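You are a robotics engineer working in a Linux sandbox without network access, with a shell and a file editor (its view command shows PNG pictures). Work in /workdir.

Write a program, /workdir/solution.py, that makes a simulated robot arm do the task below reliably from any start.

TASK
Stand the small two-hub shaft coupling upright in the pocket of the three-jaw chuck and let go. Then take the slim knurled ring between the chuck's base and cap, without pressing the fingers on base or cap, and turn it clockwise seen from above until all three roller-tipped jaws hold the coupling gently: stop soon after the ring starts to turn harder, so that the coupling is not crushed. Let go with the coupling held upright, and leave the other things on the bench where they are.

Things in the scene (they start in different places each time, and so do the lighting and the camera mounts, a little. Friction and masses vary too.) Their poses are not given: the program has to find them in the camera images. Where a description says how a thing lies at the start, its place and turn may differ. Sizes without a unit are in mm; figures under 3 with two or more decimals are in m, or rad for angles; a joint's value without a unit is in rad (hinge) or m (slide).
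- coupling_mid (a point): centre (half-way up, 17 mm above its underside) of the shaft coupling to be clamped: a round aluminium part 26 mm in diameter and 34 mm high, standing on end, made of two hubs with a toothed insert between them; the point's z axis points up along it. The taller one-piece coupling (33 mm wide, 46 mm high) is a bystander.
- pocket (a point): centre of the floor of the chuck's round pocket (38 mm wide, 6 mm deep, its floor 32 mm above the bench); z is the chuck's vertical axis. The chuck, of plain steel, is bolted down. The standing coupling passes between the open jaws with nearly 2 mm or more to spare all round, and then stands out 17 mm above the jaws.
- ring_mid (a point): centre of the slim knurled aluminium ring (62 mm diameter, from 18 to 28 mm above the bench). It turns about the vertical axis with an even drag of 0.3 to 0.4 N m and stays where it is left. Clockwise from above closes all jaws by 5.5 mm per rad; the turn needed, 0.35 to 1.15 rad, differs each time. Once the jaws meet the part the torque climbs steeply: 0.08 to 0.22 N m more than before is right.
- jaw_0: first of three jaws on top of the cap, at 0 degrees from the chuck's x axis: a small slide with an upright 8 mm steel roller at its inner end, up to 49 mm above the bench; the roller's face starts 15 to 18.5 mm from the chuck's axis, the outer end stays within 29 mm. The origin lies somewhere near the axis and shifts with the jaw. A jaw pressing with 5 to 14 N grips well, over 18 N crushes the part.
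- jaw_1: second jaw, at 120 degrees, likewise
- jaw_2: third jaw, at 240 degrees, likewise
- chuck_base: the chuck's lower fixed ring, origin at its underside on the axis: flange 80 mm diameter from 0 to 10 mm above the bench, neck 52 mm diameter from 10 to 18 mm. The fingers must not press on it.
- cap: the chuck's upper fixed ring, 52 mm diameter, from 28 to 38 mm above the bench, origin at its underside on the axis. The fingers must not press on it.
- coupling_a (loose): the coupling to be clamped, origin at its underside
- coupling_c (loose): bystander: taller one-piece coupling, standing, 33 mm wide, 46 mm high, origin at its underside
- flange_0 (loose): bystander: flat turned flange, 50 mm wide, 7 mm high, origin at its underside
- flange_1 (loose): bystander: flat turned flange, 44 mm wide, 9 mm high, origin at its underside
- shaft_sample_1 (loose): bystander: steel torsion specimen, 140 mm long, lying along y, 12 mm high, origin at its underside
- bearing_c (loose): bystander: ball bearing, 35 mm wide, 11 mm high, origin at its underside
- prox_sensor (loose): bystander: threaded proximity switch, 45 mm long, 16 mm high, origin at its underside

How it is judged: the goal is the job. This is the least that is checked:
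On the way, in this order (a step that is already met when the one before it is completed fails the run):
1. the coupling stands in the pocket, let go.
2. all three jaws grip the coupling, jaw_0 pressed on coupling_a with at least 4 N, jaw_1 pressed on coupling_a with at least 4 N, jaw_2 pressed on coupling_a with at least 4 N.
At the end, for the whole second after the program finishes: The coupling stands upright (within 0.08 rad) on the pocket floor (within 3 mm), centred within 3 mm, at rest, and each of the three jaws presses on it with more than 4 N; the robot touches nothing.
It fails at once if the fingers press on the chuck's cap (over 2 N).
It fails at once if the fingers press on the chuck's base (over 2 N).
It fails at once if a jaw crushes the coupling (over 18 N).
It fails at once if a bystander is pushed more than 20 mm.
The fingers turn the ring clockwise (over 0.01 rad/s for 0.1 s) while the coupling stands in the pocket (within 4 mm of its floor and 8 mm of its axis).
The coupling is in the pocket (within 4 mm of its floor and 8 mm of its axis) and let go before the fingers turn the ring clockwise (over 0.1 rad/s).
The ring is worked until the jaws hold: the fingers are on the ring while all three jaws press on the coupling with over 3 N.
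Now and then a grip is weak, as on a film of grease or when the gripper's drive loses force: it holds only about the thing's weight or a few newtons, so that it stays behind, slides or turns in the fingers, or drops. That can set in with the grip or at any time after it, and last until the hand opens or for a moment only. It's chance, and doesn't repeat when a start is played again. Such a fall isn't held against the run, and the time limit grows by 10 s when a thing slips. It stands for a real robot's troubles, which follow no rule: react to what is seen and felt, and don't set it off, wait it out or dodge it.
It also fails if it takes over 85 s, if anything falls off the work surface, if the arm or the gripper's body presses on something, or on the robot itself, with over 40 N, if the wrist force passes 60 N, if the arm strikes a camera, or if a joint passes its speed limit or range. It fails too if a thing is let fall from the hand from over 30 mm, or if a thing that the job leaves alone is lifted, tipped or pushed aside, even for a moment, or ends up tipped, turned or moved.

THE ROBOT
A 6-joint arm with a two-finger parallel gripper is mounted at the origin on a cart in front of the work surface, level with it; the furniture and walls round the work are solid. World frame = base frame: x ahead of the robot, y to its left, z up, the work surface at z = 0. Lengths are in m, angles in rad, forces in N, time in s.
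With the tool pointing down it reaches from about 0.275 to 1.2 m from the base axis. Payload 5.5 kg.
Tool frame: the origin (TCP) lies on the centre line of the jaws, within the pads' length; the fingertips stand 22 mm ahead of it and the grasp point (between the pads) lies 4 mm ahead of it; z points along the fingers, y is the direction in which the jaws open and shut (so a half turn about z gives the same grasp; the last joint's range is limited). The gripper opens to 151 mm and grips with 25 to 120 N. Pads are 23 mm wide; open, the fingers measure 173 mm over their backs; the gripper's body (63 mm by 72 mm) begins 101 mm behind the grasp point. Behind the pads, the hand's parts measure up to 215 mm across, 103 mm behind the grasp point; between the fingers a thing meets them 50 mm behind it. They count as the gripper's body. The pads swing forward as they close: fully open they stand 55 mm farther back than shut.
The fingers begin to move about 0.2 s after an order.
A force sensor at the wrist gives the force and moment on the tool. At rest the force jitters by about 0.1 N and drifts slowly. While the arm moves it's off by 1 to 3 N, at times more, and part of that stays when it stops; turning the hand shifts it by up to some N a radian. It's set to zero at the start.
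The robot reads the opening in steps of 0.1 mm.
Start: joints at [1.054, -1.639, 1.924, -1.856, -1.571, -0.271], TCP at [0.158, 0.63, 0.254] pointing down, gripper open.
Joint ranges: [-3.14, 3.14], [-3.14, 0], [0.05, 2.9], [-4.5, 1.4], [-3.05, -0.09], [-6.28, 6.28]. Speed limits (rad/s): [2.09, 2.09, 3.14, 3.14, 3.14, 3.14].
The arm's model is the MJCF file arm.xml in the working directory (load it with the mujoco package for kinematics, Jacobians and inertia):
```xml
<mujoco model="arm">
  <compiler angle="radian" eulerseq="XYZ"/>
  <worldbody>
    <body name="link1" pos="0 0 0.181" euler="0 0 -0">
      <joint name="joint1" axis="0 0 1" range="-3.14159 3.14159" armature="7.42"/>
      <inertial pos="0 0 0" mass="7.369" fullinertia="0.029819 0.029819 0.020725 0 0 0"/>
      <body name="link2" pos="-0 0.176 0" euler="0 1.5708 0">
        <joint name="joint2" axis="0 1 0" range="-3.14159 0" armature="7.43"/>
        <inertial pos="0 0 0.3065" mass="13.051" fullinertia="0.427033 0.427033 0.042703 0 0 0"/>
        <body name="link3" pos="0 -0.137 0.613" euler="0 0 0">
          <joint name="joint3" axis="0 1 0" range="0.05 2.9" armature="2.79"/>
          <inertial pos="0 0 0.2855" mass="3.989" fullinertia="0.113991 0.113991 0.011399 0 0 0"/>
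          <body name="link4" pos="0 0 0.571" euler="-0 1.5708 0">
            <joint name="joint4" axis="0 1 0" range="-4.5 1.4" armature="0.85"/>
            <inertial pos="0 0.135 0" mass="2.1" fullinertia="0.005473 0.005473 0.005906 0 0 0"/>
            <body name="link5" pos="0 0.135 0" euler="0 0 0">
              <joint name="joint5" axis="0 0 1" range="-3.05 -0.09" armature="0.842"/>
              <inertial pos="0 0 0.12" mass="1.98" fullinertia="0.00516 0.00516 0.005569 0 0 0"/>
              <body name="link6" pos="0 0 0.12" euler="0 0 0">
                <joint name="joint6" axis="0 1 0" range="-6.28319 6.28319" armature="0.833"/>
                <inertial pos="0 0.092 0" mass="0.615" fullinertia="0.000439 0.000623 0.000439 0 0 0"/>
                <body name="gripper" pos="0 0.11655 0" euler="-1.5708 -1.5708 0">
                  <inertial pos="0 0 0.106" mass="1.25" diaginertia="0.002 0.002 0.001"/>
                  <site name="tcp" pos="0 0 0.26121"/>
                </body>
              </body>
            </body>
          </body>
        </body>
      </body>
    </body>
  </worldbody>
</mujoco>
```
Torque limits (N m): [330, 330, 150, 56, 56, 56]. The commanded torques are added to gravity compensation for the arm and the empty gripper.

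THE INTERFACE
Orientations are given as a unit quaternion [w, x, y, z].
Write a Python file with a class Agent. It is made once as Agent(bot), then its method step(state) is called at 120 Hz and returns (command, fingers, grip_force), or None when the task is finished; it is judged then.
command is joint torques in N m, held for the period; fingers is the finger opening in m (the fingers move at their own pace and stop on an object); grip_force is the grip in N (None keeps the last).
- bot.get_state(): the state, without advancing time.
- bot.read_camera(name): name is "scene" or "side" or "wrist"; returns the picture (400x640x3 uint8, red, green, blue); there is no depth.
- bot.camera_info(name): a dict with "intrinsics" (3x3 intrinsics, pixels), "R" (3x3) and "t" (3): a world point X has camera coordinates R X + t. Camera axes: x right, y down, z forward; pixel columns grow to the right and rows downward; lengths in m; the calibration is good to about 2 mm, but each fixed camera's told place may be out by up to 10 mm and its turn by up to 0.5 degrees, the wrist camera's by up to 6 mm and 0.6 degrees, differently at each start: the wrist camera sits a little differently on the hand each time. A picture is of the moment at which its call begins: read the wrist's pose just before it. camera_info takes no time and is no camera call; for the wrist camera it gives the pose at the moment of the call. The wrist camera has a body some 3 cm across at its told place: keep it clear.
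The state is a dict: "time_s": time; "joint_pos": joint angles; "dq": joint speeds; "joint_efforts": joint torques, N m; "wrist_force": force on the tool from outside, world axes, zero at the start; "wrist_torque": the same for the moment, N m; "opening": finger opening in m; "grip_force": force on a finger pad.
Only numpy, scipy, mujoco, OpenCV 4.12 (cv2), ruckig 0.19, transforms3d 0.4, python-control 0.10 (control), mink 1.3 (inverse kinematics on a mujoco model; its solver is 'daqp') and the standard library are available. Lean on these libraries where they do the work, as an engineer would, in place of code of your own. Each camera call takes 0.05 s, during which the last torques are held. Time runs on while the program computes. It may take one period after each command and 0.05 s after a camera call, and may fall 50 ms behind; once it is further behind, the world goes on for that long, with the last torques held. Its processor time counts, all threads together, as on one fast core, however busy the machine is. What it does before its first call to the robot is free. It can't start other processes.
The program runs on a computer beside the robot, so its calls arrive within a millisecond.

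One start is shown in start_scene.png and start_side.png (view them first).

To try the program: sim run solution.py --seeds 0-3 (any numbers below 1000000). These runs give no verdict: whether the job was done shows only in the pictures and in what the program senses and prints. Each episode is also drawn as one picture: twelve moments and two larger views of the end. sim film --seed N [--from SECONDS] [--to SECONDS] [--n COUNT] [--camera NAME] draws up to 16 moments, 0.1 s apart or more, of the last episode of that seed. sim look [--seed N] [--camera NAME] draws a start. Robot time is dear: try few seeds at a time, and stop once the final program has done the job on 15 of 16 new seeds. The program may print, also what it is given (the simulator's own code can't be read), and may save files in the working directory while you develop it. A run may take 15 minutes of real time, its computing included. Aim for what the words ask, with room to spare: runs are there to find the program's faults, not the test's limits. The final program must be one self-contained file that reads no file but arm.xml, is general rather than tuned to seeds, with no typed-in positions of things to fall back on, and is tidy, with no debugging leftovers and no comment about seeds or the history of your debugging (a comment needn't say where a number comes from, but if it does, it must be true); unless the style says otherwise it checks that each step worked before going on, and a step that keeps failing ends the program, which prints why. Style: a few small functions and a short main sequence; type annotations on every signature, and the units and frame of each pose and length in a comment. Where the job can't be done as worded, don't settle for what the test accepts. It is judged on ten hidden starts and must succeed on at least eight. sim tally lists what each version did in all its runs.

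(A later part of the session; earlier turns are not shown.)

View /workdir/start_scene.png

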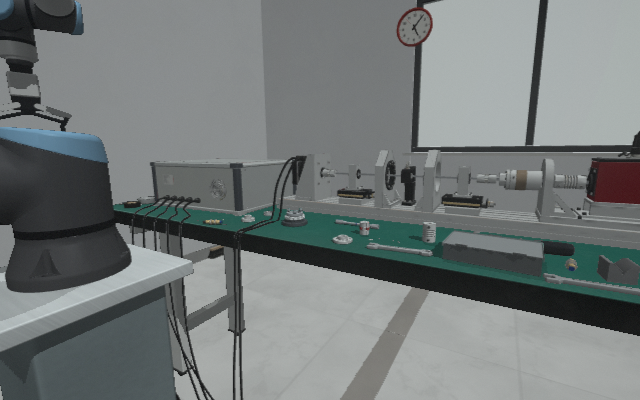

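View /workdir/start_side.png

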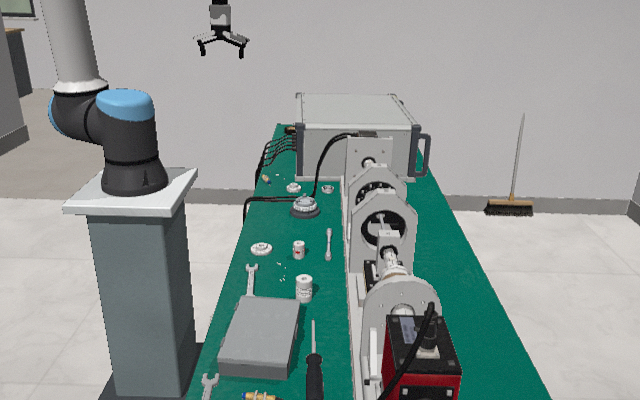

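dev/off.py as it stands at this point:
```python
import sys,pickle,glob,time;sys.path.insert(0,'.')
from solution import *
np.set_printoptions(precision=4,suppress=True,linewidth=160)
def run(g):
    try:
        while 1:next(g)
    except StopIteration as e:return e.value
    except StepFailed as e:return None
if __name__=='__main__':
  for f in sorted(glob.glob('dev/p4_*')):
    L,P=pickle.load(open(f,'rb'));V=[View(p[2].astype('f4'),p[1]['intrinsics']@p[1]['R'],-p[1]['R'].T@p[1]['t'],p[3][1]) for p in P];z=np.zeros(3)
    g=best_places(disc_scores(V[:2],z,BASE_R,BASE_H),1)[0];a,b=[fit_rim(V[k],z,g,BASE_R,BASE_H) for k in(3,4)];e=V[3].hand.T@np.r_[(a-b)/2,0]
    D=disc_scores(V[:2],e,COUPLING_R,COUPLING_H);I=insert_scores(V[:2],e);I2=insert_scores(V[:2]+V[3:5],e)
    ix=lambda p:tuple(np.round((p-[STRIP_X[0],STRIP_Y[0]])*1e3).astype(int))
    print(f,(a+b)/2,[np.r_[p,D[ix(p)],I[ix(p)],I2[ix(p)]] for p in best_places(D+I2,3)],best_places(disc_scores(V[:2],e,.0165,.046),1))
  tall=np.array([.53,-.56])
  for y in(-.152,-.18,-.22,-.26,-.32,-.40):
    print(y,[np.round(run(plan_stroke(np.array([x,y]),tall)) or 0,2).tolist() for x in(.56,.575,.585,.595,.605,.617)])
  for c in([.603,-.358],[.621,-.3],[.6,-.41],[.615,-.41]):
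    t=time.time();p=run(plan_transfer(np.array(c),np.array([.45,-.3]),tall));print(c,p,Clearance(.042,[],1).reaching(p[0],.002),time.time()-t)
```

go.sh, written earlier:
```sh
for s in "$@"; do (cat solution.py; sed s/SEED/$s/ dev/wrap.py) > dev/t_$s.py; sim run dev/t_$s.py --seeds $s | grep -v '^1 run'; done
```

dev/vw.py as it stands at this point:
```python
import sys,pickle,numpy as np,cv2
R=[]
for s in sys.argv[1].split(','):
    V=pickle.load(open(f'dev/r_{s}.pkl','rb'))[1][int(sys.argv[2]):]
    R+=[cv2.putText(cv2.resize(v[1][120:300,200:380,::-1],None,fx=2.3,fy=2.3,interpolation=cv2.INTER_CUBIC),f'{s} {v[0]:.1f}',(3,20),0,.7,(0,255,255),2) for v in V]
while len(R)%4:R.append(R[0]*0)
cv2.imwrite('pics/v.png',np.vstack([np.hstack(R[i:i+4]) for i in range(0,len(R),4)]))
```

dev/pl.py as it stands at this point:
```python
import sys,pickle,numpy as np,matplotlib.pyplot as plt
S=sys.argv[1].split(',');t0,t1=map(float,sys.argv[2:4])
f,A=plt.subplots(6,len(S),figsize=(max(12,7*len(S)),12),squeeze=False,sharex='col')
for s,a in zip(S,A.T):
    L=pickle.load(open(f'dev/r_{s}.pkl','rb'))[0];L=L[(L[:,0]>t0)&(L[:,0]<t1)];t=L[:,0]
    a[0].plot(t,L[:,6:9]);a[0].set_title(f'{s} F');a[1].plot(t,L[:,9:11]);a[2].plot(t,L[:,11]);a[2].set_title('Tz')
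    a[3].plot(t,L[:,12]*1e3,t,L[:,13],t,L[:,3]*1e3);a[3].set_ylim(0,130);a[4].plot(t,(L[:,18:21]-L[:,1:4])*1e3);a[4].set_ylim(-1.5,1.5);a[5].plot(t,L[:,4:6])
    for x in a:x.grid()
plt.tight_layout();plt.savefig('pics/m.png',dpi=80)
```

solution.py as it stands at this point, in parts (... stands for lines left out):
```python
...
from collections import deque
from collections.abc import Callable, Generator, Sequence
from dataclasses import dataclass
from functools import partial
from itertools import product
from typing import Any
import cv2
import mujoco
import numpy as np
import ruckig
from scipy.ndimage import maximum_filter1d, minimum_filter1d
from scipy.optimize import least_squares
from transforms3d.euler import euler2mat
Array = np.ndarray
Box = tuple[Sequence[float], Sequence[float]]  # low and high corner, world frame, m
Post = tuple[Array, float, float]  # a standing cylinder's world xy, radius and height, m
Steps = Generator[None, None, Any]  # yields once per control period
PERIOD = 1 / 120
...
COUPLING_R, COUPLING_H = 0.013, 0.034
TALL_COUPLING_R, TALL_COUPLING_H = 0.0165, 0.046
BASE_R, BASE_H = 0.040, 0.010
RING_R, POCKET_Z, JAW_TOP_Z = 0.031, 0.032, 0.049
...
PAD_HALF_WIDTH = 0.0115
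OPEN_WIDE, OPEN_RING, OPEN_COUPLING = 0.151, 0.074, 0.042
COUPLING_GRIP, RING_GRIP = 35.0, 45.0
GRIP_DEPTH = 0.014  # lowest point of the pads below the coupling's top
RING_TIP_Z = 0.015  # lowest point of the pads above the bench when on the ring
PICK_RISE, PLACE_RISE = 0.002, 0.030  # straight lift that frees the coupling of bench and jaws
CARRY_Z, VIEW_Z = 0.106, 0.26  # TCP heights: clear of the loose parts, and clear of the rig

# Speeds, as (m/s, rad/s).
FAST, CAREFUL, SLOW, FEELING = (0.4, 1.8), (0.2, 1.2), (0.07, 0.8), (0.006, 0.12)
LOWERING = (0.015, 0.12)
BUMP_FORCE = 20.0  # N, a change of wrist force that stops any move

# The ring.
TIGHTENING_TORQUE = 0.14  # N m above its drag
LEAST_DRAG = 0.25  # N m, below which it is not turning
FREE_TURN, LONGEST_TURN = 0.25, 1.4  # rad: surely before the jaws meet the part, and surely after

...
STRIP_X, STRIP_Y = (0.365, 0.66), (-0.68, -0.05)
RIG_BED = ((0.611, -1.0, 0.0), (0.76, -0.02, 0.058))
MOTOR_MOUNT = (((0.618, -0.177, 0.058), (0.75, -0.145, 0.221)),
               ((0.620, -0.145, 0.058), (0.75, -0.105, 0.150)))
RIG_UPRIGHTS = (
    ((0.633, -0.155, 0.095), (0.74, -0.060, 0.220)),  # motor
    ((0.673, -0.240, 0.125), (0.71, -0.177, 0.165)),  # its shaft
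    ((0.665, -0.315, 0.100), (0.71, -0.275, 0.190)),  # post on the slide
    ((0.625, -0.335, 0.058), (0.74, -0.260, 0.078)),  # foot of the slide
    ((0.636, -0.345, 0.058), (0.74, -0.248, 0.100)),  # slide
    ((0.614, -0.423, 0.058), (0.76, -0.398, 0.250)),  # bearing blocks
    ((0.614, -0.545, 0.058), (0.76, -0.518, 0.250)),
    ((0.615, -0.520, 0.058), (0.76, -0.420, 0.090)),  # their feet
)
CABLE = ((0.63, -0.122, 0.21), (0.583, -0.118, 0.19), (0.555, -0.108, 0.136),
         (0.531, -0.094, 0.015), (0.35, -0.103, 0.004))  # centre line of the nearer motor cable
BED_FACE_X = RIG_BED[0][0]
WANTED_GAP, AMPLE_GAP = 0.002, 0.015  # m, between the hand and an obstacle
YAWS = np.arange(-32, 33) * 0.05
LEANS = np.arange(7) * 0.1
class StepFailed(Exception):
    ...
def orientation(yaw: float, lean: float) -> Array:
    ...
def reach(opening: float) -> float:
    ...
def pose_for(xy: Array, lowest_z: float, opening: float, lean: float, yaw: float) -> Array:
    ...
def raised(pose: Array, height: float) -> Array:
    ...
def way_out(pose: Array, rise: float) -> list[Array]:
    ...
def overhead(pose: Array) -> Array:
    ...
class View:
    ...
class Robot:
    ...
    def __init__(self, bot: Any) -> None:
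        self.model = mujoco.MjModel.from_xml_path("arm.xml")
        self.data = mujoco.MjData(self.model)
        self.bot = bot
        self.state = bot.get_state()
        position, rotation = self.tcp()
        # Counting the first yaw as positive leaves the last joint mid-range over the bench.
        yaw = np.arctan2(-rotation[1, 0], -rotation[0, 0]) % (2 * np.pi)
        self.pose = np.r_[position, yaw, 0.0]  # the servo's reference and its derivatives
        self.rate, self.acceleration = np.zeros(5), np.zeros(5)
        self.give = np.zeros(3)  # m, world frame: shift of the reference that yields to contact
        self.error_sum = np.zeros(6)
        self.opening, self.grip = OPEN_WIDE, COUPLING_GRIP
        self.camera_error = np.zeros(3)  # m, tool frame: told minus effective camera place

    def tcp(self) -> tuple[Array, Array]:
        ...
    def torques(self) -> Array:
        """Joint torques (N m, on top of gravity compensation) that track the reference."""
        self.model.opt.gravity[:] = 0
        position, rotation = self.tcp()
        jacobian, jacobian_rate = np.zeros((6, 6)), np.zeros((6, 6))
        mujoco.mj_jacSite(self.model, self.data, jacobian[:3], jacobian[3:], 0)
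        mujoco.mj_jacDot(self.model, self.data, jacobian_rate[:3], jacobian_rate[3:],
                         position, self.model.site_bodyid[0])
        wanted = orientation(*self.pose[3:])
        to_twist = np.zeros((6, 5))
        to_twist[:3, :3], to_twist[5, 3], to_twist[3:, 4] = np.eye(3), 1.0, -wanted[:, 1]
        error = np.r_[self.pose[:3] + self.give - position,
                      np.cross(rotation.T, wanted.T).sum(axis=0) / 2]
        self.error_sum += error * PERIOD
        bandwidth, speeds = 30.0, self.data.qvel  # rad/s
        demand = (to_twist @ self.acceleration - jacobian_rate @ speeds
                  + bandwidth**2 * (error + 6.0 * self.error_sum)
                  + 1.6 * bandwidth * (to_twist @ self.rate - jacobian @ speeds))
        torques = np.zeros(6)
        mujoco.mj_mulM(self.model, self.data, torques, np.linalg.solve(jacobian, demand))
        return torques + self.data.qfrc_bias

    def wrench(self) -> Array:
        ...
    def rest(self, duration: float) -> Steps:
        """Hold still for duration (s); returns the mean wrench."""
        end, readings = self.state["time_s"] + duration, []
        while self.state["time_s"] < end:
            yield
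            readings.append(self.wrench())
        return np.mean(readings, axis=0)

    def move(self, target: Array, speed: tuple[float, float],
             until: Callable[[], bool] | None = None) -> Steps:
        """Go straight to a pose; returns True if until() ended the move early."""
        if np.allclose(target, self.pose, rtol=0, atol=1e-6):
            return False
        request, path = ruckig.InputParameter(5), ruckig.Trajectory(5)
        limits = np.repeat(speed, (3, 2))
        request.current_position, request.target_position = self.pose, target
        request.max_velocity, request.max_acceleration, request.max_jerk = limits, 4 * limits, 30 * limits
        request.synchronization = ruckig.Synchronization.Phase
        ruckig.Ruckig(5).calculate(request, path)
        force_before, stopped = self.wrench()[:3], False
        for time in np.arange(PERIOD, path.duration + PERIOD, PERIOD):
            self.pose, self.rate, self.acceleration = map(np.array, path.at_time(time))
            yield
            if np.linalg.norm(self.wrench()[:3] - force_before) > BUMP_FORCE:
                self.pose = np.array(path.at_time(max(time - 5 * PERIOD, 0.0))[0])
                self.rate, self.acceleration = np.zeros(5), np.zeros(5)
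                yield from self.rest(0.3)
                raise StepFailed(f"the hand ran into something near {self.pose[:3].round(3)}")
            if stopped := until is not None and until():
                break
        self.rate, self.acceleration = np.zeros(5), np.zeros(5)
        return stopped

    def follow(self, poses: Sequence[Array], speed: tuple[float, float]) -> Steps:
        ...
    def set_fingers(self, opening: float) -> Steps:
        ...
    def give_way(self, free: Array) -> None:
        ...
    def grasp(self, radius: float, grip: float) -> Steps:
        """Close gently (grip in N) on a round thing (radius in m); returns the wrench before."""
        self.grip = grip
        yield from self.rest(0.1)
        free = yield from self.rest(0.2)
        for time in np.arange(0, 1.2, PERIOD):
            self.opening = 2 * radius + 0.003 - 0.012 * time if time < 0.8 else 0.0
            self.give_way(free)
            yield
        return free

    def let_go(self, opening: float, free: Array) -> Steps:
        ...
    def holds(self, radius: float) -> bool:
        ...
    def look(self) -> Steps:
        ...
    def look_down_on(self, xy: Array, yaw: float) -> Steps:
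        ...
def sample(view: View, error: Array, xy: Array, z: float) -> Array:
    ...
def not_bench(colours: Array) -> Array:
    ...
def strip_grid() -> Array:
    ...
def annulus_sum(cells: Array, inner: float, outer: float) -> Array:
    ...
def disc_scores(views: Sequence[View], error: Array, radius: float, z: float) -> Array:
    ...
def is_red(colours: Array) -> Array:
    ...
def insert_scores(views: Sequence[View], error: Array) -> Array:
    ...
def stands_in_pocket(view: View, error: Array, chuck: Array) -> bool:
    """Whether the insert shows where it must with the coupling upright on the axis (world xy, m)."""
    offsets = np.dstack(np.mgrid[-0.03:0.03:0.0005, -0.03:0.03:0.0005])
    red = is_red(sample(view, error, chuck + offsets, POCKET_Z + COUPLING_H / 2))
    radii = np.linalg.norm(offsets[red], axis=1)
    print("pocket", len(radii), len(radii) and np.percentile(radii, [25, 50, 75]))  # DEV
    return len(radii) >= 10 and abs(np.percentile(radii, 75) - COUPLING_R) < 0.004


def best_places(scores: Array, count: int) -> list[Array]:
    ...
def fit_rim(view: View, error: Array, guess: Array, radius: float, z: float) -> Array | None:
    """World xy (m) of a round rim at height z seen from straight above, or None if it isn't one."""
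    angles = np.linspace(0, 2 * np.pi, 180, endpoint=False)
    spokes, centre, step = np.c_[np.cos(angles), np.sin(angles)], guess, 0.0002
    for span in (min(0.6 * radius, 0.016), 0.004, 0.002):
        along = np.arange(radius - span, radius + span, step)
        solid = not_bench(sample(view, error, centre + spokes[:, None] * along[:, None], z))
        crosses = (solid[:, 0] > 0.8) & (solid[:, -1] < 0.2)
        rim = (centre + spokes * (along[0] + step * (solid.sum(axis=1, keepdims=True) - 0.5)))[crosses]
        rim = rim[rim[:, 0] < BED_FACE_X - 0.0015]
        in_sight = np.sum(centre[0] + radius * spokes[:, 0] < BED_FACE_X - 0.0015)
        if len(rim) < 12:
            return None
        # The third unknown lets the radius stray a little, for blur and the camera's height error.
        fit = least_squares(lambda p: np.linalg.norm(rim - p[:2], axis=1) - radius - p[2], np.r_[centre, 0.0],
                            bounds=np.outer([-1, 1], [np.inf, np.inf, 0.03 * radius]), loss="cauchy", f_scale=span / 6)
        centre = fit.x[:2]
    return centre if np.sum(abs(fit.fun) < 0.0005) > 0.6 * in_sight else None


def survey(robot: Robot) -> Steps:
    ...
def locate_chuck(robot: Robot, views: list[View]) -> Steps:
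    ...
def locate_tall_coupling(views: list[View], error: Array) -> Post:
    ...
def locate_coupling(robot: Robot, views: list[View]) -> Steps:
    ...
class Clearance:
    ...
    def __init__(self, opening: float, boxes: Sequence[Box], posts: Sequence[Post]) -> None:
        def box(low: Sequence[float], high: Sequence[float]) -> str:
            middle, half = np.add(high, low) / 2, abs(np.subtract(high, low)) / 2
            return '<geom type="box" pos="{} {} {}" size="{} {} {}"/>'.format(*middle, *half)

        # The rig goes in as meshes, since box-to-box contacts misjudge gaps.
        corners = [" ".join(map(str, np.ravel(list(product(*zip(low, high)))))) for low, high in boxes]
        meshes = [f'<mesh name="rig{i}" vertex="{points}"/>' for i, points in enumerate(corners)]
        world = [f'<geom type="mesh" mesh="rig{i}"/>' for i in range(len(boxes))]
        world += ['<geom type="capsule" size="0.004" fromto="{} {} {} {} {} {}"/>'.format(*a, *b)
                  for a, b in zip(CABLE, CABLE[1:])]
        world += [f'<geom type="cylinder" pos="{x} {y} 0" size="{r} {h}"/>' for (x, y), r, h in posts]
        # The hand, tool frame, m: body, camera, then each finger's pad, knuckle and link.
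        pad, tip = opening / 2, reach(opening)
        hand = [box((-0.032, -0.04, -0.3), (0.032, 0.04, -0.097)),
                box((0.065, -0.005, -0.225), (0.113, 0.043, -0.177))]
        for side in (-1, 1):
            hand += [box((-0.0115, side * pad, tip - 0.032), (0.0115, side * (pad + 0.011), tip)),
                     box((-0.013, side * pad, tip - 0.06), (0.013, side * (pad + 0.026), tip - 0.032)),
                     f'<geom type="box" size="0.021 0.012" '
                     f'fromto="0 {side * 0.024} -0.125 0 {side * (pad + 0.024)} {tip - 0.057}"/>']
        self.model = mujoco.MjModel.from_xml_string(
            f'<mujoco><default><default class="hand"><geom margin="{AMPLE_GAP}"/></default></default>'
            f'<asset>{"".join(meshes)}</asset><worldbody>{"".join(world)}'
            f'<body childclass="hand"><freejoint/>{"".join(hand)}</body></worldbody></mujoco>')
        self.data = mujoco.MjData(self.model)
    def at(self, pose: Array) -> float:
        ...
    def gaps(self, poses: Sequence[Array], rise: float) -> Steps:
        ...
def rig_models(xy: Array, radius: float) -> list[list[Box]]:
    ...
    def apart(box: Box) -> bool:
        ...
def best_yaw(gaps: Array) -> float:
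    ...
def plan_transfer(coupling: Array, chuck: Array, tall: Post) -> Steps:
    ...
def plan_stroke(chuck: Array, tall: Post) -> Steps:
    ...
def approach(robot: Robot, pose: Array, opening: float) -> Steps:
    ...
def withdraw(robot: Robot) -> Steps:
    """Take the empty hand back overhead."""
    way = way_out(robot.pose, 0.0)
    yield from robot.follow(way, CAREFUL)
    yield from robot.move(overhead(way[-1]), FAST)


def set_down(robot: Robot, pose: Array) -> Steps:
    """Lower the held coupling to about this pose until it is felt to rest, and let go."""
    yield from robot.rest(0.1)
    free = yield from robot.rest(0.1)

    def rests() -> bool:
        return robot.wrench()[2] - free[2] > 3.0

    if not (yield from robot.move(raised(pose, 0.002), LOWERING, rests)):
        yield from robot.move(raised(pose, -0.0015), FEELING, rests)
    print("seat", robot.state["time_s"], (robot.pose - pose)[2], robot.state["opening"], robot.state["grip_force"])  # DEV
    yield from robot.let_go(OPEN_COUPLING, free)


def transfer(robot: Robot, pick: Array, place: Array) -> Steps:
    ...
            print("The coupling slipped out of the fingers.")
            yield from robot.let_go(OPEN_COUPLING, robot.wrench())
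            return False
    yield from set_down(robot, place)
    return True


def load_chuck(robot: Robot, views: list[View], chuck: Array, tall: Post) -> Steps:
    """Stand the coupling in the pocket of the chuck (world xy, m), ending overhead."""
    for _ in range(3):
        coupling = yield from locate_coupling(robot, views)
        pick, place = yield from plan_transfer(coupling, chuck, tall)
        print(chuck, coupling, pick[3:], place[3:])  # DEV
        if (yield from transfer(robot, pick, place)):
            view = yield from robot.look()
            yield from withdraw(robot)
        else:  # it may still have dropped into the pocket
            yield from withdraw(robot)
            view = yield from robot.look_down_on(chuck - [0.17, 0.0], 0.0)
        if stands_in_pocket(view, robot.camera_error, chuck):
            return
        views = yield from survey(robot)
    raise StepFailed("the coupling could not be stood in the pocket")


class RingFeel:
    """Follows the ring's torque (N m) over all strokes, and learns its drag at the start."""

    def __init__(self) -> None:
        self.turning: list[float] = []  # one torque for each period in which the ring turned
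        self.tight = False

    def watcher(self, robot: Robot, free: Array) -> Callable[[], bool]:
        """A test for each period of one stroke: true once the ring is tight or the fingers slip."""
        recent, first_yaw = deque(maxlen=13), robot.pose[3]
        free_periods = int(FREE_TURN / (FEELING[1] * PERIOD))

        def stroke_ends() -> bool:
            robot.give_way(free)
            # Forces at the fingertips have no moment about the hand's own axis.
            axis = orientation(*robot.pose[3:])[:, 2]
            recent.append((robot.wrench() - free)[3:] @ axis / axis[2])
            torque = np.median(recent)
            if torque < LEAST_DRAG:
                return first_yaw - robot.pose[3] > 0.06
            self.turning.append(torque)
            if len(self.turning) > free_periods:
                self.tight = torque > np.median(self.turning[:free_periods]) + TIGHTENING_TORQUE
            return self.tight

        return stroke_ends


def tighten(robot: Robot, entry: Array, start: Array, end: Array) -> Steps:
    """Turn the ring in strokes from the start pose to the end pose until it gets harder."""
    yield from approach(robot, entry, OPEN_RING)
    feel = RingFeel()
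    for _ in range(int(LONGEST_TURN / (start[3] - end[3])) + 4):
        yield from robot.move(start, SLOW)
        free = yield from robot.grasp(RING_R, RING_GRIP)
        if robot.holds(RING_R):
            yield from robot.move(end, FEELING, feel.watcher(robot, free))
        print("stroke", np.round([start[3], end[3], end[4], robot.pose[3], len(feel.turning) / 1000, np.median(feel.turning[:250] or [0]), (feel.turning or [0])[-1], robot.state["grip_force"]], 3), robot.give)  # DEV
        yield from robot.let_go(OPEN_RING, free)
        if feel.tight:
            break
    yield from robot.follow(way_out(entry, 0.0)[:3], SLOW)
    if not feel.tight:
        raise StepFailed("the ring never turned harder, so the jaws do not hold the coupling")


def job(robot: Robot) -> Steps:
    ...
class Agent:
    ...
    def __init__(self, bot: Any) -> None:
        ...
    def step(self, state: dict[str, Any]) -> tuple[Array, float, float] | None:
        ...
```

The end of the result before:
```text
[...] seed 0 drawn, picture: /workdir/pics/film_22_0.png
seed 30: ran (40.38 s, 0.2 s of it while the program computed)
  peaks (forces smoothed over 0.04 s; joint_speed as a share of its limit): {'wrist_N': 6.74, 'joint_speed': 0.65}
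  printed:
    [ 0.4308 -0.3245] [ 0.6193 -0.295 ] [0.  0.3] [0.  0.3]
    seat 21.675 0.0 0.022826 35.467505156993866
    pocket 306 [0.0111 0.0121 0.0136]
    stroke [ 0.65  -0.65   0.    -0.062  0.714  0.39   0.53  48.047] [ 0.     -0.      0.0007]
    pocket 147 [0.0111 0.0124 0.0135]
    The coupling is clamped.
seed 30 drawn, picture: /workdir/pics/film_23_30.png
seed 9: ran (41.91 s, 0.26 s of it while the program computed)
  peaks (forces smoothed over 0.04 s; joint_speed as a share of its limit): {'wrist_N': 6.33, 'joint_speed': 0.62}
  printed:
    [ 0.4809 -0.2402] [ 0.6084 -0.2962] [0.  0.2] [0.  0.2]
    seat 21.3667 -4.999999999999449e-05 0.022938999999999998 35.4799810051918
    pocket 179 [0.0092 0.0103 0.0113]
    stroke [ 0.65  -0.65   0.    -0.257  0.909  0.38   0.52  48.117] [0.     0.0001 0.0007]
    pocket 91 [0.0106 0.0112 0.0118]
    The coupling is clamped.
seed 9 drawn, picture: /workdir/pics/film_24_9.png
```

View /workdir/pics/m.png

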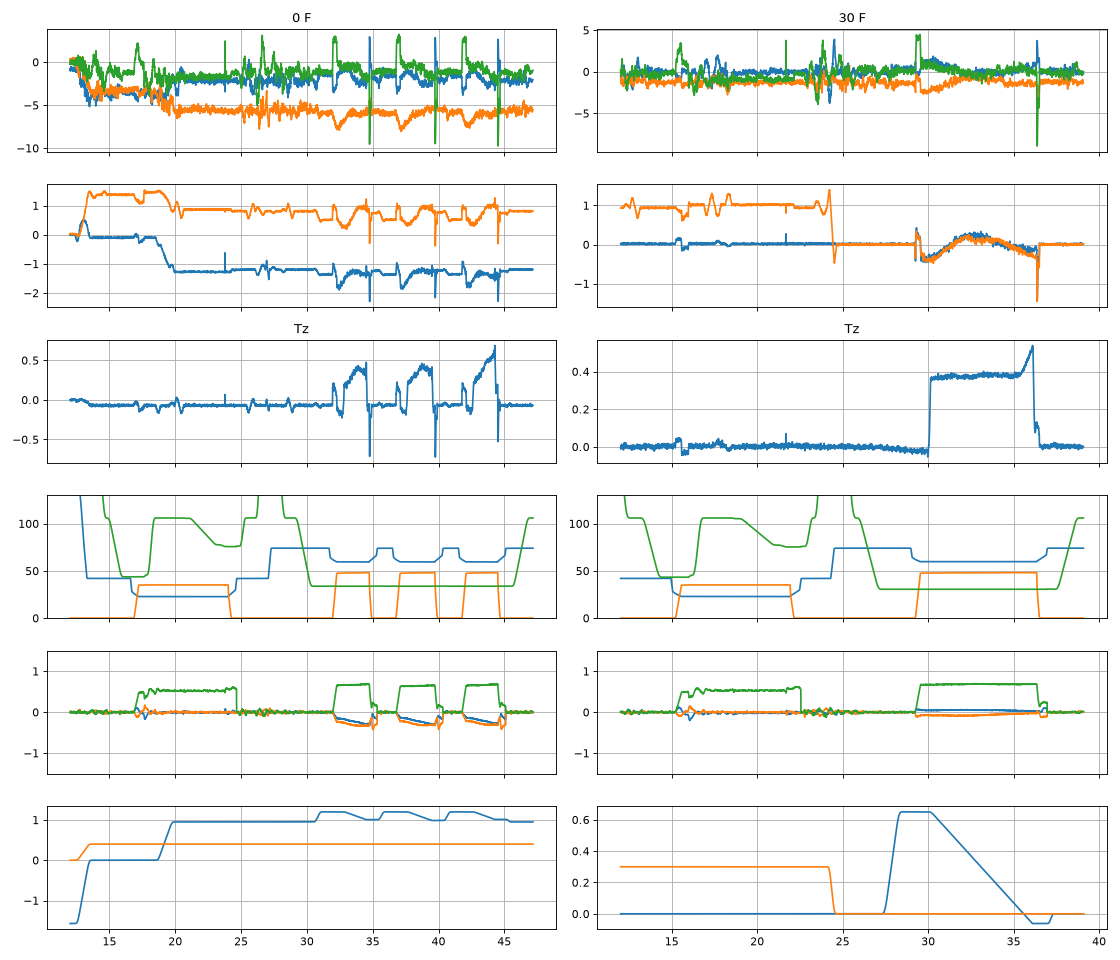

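```bash
cd /workdir; python - <<'E'
s=open('solution.py').read()
s=s.replace('''            # Forces at the fingertips have no moment about the hand's own axis.
            axis = orientation(*robot.pose[3:])[:, 2]
            recent.append((robot.wrench() - free)[3:] @ axis / axis[2])
''','''            recent.append(ring_torque(robot.wrench(), robot.pose) - zero)
''').replace("recent, first_yaw = deque(maxlen=13), robot.pose[3]","recent, first_yaw, zero = deque(maxlen=13), robot.pose[3], ring_torque(free, robot.pose)")
s=s.replace('class RingFeel','''def ring_torque(wrench: Array, pose: Array) -> float:
    """Torque (N m) about world z, from the moment about the hand's axis at this pose.

    Neither the hand's weight nor a force at the fingertips has a moment about that axis.
    """
    axis = orientation(*pose[3:])[:, 2]
    return wrench[3:] @ axis / axis[2]


class RingFeel''')
open('solution.py','w').write(s)
E
cat > dev/tq.py <<'E'
import sys;sys.path.insert(0,'dev')
from off import *
import matplotlib.pyplot as plt
S=sys.argv[1].split(',');f,A=plt.subplots(len(S),1,figsize=(14,min(18,3*len(S))),squeeze=False)
for s,a in zip(S,A[:,0]):
    L=pickle.load(open(f'dev/r_{s}.pkl','rb'))[0];L=L[L[:,0]>12]
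    a.plot(L[:,0],[ring_torque(r[6:12],r[1:6]) for r in L],L[:,0],L[:,13]/200);a.grid();a.set_ylabel(s)
plt.tight_layout();plt.savefig('pics/m.png',dpi=80)
E
python dev/tq.py 0,19
```

View /workdir/pics/m.png

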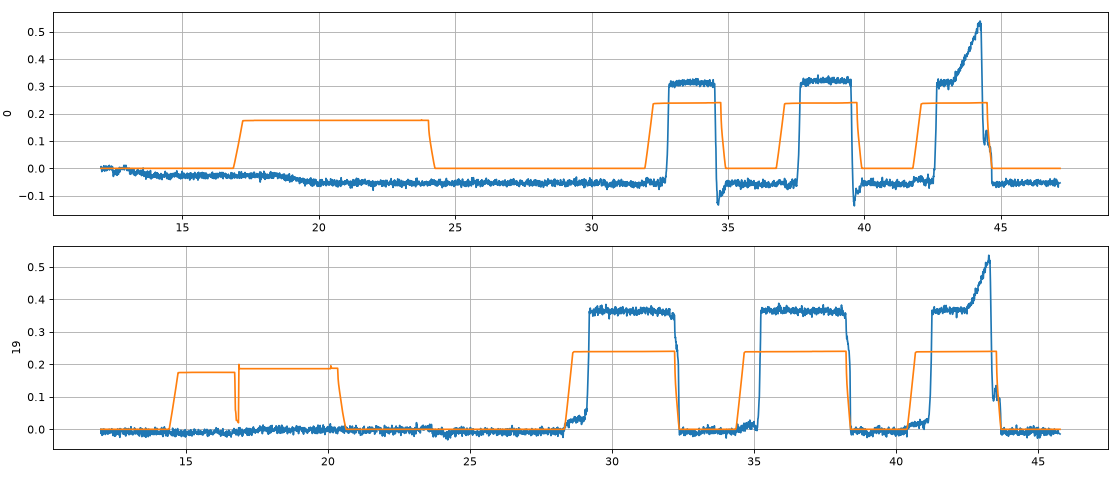

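```bash
cd /workdir; python - <<'E'
s=open('solution.py').read()
def between(a,b,new):
    global s
    i=s.index(a);j=s.index(b,i);s=s[:i]+new+s[j:]
between('def set_down','def load_chuck','''def carry(robot: Robot, poses: Sequence[Array]) -> Steps:
    """Take the coupling through the poses; returns whether it is still in the fingers."""
    for pose in poses:
        yield from robot.move(pose, CAREFUL)
        if not robot.holds(COUPLING_R):
            print("The coupling slipped out of the fingers.")
            return False
    return True


def lower(robot: Robot, pose: Array) -> Steps:
    """Lower the coupling towards a pose until it rests; returns the height (m) left to go."""
    free = yield from robot.free_wrench()

    def rests() -> bool:
        return robot.wrench()[2] - free[2] > 3.0

    if not (yield from robot.move(raised(pose, 0.002), LOWERING, rests)):
        yield from robot.move(raised(pose, -0.0015), FEELING, rests)
    print("seat", robot.state["time_s"], round((robot.pose - pose)[2], 4), robot.state["opening"], robot.state["grip_force"])  # DEV
    return robot.pose[2] - pose[2]


def transfer(robot: Robot, pick: Array, place: Array) -> Steps:
    """Move the coupling from one pose to the other and let go; returns whether it was put there."""
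    way = way_out(pick, PICK_RISE) + way_out(place, PLACE_RISE)[:0:-1]
    yield from approach(robot, pick, OPEN_COUPLING)
    yield from robot.grasp(COUPLING_R, COUPLING_GRIP)
    placed = yield from carry(robot, way)
    if placed and (yield from lower(robot, place)) > GRIP_DEPTH:
        print("The coupling came to rest on the jaws: taking it back.")
        placed = False
        if (yield from carry(robot, [*way[:1:-1], raised(pick, GRIP_DEPTH)])):
            yield from lower(robot, pick)
    yield from robot.let_go(OPEN_COUPLING, (yield from robot.free_wrench()))
    return placed


''')
s=s.replace('''        yield from self.rest(0.1)
        free = yield from self.rest(0.2)
''','''        free = yield from self.free_wrench()
''').replace('''    def move(self''','''    def free_wrench(self) -> Steps:
        """Settle, then return the wrench from which contact is counted."""
        yield from self.rest(0.1)
        return (yield from self.rest(0.2))

    def move(self''')
s=s.replace("COUPLING_R) < 0.004","COUPLING_R) < 0.0055")
open('solution.py','w').write(s)
E
bash dev/go.sh $(seq 100 109) | grep -v drawn
```

```text
seed 100: ran (37.11 s, 0.22 s of it while the program computed)
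  peaks (forces smoothed over 0.04 s; joint_speed as a share of its limit): {'wrist_N': 5.97, 'joint_speed': 0.54}
  printed:
    [ 0.5401 -0.3287] [ 0.5156 -0.4406] [0. 0.] [0. 0.]
    seat 20.0417 0.0 0.023164999999999998 35.50812665373087
    pocket 132 [0.0116 0.0126 0.0134]
    stroke [ 0.65  -0.65   0.     0.176  0.476  0.387  0.527 48.002] [ 0.     -0.      0.0007]
    pocket 105 [0.012  0.0127 0.0134]
    The coupling is clamped.
seed 101: ran (42.06 s, 0.25 s of it while the program computed)
  peaks (forces smoothed over 0.04 s; joint_speed as a share of its limit): {'wrist_N': 6.75, 'joint_speed': 0.53}
  printed:
    [ 0.5568 -0.2639] [ 0.4234 -0.3127] [0. 0.] [0. 0.]
    seat 21.0083 -0.0015 0.025199 8.997083455324173
    pocket 164 [0.0119 0.0126 0.0131]
    stroke [ 0.65  -0.65   0.    -0.22   0.872  0.38   0.52  48.095] [ 0.     -0.      0.0007]
    pocket 138 [0.0121 0.0127 0.0132]
    The coupling is clamped.
seed 102: ran (37.88 s, 0.24 s of it while the program computed)
  peaks (forces smoothed over 0.04 s; joint_speed as a share of its limit): {'wrist_N': 6.56, 'joint_speed': 0.53}
  printed:
    [ 0.4679 -0.2206] [ 0.4075 -0.364 ] [0. 0.] [0. 0.]
    seat 20.4583 0.0 0.023164999999999998 35.46032376587391
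    pocket 126 [0.0132 0.014  0.0147]
    stroke [ 0.65  -0.65   0.     0.127  0.526  0.386  0.527 48.115] [-0.      0.      0.0007]
    pocket 114 [0.0131 0.0137 0.0145]
    The coupling is clamped.
seed 103: ran (42.62 s, 0.23 s of it while the program computed)
  peaks (forces smoothed over 0.04 s; joint_speed as a share of its limit): {'wrist_N': 6.66, 'joint_speed': 0.53}
  printed:
    [ 0.4258 -0.1899] [ 0.4974 -0.5135] [-0.45  0.  ] [0. 0.]
    seat 21.6417 -0.0 0.023164999999999998 35.40034309029579
    pocket 104 [0.0125 0.0132 0.0139]
    stroke [ 0.65  -0.65   0.    -0.279  0.931  0.385  0.526 48.045] [0.0001 0.     0.0007]
    pocket 87 [0.0126 0.0131 0.0136]
    The coupling is clamped.
seed 104: ran (40.23 s, 0.11 s of it while the program computed)
  peaks (forces smoothed over 0.04 s; joint_speed as a share of its limit): {'wrist_N': 6.61, 'joint_speed': 0.53}
  printed:
    [ 0.4358 -0.226 ] [ 0.3843 -0.2915] [0.1 0. ] [0. 0.]
    seat 19.7917 0.0 0.023164999999999998 35.48944998532534
    pocket 142 [0.0106 0.0114 0.0121]
    stroke [ 0.65  -0.65   0.    -0.221  0.873  0.383  0.526 48.02 ] [0.0001 0.     0.0007]
    pocket 121 [0.0108 0.0115 0.0122]
    The coupling is clamped.
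seed 105: ran (41.23 s, 0.25 s of it while the program computed)
  peaks (forces smoothed over 0.04 s; joint_speed as a share of its limit): {'wrist_N': 6.74, 'joint_speed': 0.54}
  printed:
    [ 0.5317 -0.2174] [ 0.5453 -0.4673] [0. 0.] [0. 0.]
    seat 21.2833 -0.0 0.023164999999999998 35.42654324322939
    pocket 169 [0.0112 0.0121 0.0132]
    stroke [ 0.65  -0.65   0.    -0.17   0.822  0.386  0.53  48.01 ] [0.     0.     0.0006]
    pocket 144 [0.0117 0.0125 0.0134]
    The coupling is clamped.
seed 106: ran (51.68 s, 0.38 s of it while the program computed)
  peaks (forces smoothed over 0.04 s; joint_speed as a share of its limit): {'wrist_N': 9.14, 'joint_speed': 0.61}
  printed:
    [ 0.6125 -0.2028] [ 0.4643 -0.4841] [0.  0.2] [0.4 0.2]
    seat 22.7583 0.0 0.022938999999999998 35.51598597317934
    pocket 164 [0.0117 0.0125 0.0135]
    stroke [ 0.15  -0.05   0.4   -0.05   0.226  0.369  0.365 47.997] [-0.0003  0.      0.0007]
    stroke [ 0.15  -0.05   0.4   -0.05   0.452  0.369  0.37  48.089] [-0.0003  0.      0.0007]
    stroke [ 0.15  -0.05   0.4   -0.05   0.678  0.369  0.406 48.106] [-0.0003  0.      0.0007]
    stroke [ 0.15  -0.05   0.4    0.088  0.743  0.369  0.512 48.086] [-0.0003  0.      0.0007]
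    pocket 248 [0.0105 0.012  0.0135]
    The coupling is clamped.
seed 107: ran (41.33 s, 0.23 s of it while the program computed)
  peaks (forces smoothed over 0.04 s; joint_speed as a share of its limit): {'wrist_N': 6.41, 'joint_speed': 0.53}
  printed:
    [ 0.4475 -0.2514] [ 0.5526 -0.3527] [0. 0.] [0. 0.]
    seat 20.5 -0.0 0.023164999999999998 35.5151055380702
    pocket 133 [0.0121 0.0132 0.0141]
    stroke [ 0.65  -0.65   0.    -0.264  0.916  0.39   0.531 48.162] [0.0001 0.     0.0007]
    pocket 118 [0.0117 0.013  0.0138]
    The coupling is clamped.
seed 108: ran (41.05 s, 0.21 s of it while the program computed)
  peaks (forces smoothed over 0.04 s; joint_speed as a share of its limit): {'wrist_N': 6.48, 'joint_speed': 0.53}
  printed:
    [ 0.4981 -0.2021] [ 0.5126 -0.3523] [0. 0.] [0. 0.]
    seat 20.5083 0.0 0.023164999999999998 35.37229511886835
    pocket 149 [0.0121 0.0128 0.0135]
    stroke [ 0.65  -0.65   0.    -0.232  0.884  0.384  0.524 48.065] [-0.0001  0.0001  0.0006]
    pocket 117 [0.0123 0.0129 0.0135]
    The coupling is clamped.
seed 109: ran (39.22 s, 0.21 s of it while the program computed)
  peaks (forces smoothed over 0.04 s; joint_speed as a share of its limit): {'wrist_N': 6.2, 'joint_speed': 0.54}
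  printed:
    [ 0.5635 -0.2419] [ 0.571  -0.3459] [0. 0.] [0. 0.]
    seat 21.4667 0.0 0.023164999999999998 35.33849649131298
    pocket 148 [0.0097 0.0105 0.0115]
    stroke [ 0.55  -0.55   0.     0.052  0.501  0.386  0.527 48.02 ] [-0.      0.      0.0007]
    pocket 128 [0.0102 0.0109 0.0117]
    The coupling is clamped.
```

```bash
cd /workdir; python - <<'E'
s=''.join(l for l in open('solution.py') if '# DEV' not in l)
def between(a,b,new):
    global s
    i=s.index(a);j=s.index(b,i);s=s[:i]+new+s[j:]
between("# Speeds, as","BUMP_FORCE","""# Speeds, as (m/s, rad/s).
FAST, CAREFUL, SLOW = (0.4, 1.8), (0.2, 1.2), (0.07, 0.8)
LOWERING, FEELING = (0.015, 0.12), (0.006, 0.12)
""")
s=s.replace("        self.tight = False\n",'''        self.rise = 0.0  # the latest torque above the drag

    def tight(self) -> bool:
        """Whether the ring turns hard enough for the jaws to hold."""
        return self.rise > TIGHTENING_TORQUE
''').replace("self.tight = torque > np.median(self.turning[:free_periods]) + TIGHTENING_TORQUE","self.rise = torque - np.median(self.turning[:free_periods])").replace("return self.tight\n","return self.tight()\n").replace("feel.tight:","feel.tight():")
s=s.replace('''do not hold the coupling")
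''','''do not hold the coupling")
    print(f"The ring was left at {feel.rise:.3f} N m above its drag.")
''')
s=s.replace('''        self.model.opt.gravity[:] = 0
        position''','''        position''').replace('''        self.data = mujoco.MjData(self.model)
        self.bot''','''        self.model.opt.gravity[:] = 0  # the robot compensates for gravity itself
        self.data = mujoco.MjData(self.model)
        self.bot''')
s=s.replace('''        fit = least_squares(lambda p: np.linalg.norm(rim - p[:2], axis=1) - radius - p[2], np.r_[centre, 0.0],
                            bounds=np.outer([-1, 1], [np.inf, np.inf, 0.03 * radius]), loss="cauchy", f_scale=span / 6)''','''        fit = least_squares(lambda p: np.linalg.norm(rim - p[:2], axis=1) - radius - p[2],
                            np.r_[centre, 0.0], loss="cauchy", f_scale=span / 6,
                            bounds=np.outer([-1, 1], [np.inf, np.inf, 0.03 * radius]))''')
open('solution.py','w').write(s)
E
cat > dev/inj.py <<'E'
_B=Agent
class Agent(_B):
    ph=0;n=0
    def step(s,st):
        o=_B.step(s,st)
        if o is None:return o
        r=s.robot;f=o[1];z=r.pose[2]
        if s.ph==0 and f==0 and z>.052:s.ph=1;print('inject lift',st['time_s'])
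        if s.ph==1:
            f=.029
            if z>.105:s.ph=2
        if f==0 and st['opening']>.055 and r.rate[3]<-.1:s.n+=1
        if s.ph==2 and s.n==N:s.ph=3;print('inject ring',st['time_s'])
        if s.ph==3:
            if f>0:s.ph=4
            else:f=.0618
        return o[0],f,o[2]
E
for p in "100 100" "109 420"; do set -- $p; (cat solution.py; sed s/SEED/i$1/ dev/wrap.py; echo N=$2; sed 's/z>.052/z>.0412/' dev/inj.py) > dev/t_i.py; sim run dev/t_i.py --seeds $1; done; python dev/tq.py i100,i109; python dev/vw.py i100,i109 5
```

View /workdir/pics/m.png

```text
seed 100: ran (53.73 s, 0.29 s of it while the program computed)
  peaks (forces smoothed over 0.04 s; joint_speed as a share of its limit): {'wrist_N': 8.98, 'joint_speed': 0.56}
  printed:
    inject lift 14.8833
    The coupling slipped out of the fingers.
    inject ring 42.8583
    The ring was left at 0.141 N m above its drag.
    The coupling is clamped.
seed 100 drawn, picture: /workdir/pics/film_35_100.png
1 run
seed 109: ran (50.18 s, 0.23 s of it while the program computed)
  peaks (forces smoothed over 0.04 s; joint_speed as a share of its limit): {'wrist_N': 10.04, 'joint_speed': 0.61}
  printed:
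    inject lift 15.4417
    The coupling slipped out of the fingers.
    inject ring 48.3583
    Stopped: the hand ran into something near [ 0.564 -0.242  0.031].
seed 109 drawn, picture: /workdir/pics/film_36_109.png
1 run
```

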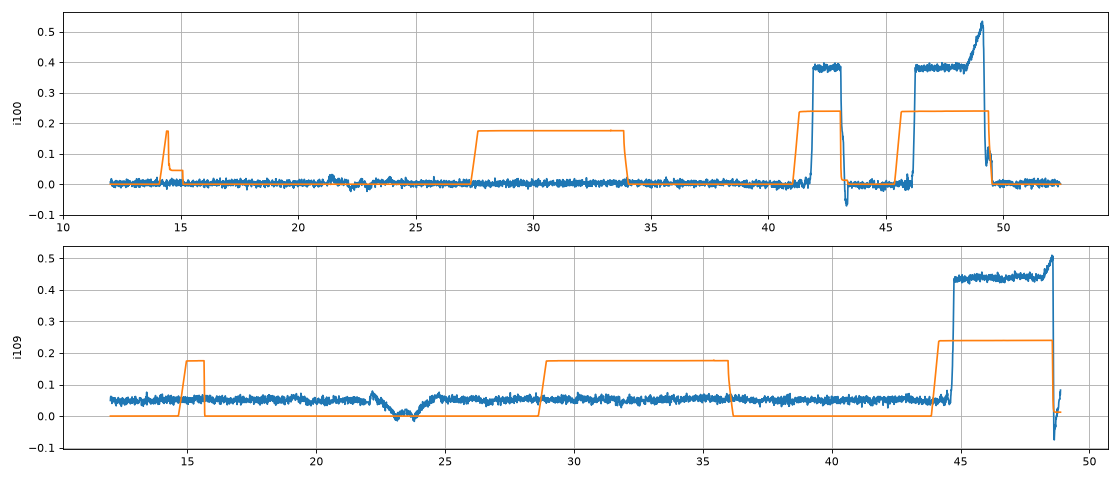

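```bash
cd /workdir; python - <<'E'
s=open('solution.py').read()
s=s.replace("force_before, stopped = self.wrench()[:3], False","force_before, pushes, stopped = self.wrench()[:3], deque([0.0], maxlen=4), False")
s=s.replace("""            if np.linalg.norm(self.wrench()[:3] - force_before) > BUMP_FORCE:
""","""            pushes.append(np.linalg.norm(self.wrench()[:3] - force_before))
            if min(pushes) > BUMP_FORCE:
""").replace("time - 5 * PERIOD","time - 8 * PERIOD").replace("BUMP_FORCE = 20.0  # N, a change","BUMP_FORCE = 20.0  # N, a lasting change")
open('solution.py','w').write(s)
E
(cat solution.py; sed s/SEED/i109/ dev/wrap.py; echo N=420; sed 's/ph=0;n=0/ph=2;n=0/' dev/inj.py) > dev/t_i.py; sim run dev/t_i.py --seeds 109
(cat solution.py; sed s/SEED/i102/ dev/wrap.py; cat <<'E'
_B=Agent
class Agent(_B):
    n=0;k=0
    def step(s,st):
        o=_B.step(s,st)
        if o is None:return o
        r=s.robot;f=o[1]
        if f==0 and r.rate[2]<0 and r.pose[2]<.099:
            s.k+=1
            if s.k<25:f=.028
        if f==0 and st['opening']>.055 and r.rate[3]<-.1:
            s.n+=1
            if 20<s.n<35 or 330<s.n<336:f=.0618
        return o[0],f,o[2]
E
) > dev/t_i.py; sim run dev/t_i.py --seeds 102; python dev/pl.py i109,i102 12 90
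```

View /workdir/pics/m.png

```text
seed 109: ran (43.46 s, 0.22 s of it while the program computed)
  peaks (forces smoothed over 0.04 s; joint_speed as a share of its limit): {'wrist_N': 9.63, 'joint_speed': 0.54}
  printed:
    inject ring 34.4083
    The ring was left at 0.146 N m above its drag.
    The coupling is clamped.
seed 109 drawn, picture: /workdir/pics/film_37_109.png
1 run
seed 102: ran (40.61 s, 0.21 s of it while the program computed)
  peaks (forces smoothed over 0.04 s; joint_speed as a share of its limit): {'wrist_N': 17.69, 'joint_speed': 0.53}
  printed:
    The coupling came to rest on the jaws: taking it back.
    The coupling slipped out of the fingers.
    The ring was left at 0.144 N m above its drag.
    The coupling is clamped.
seed 102 drawn, picture: /workdir/pics/film_38_102.png
1 run
```

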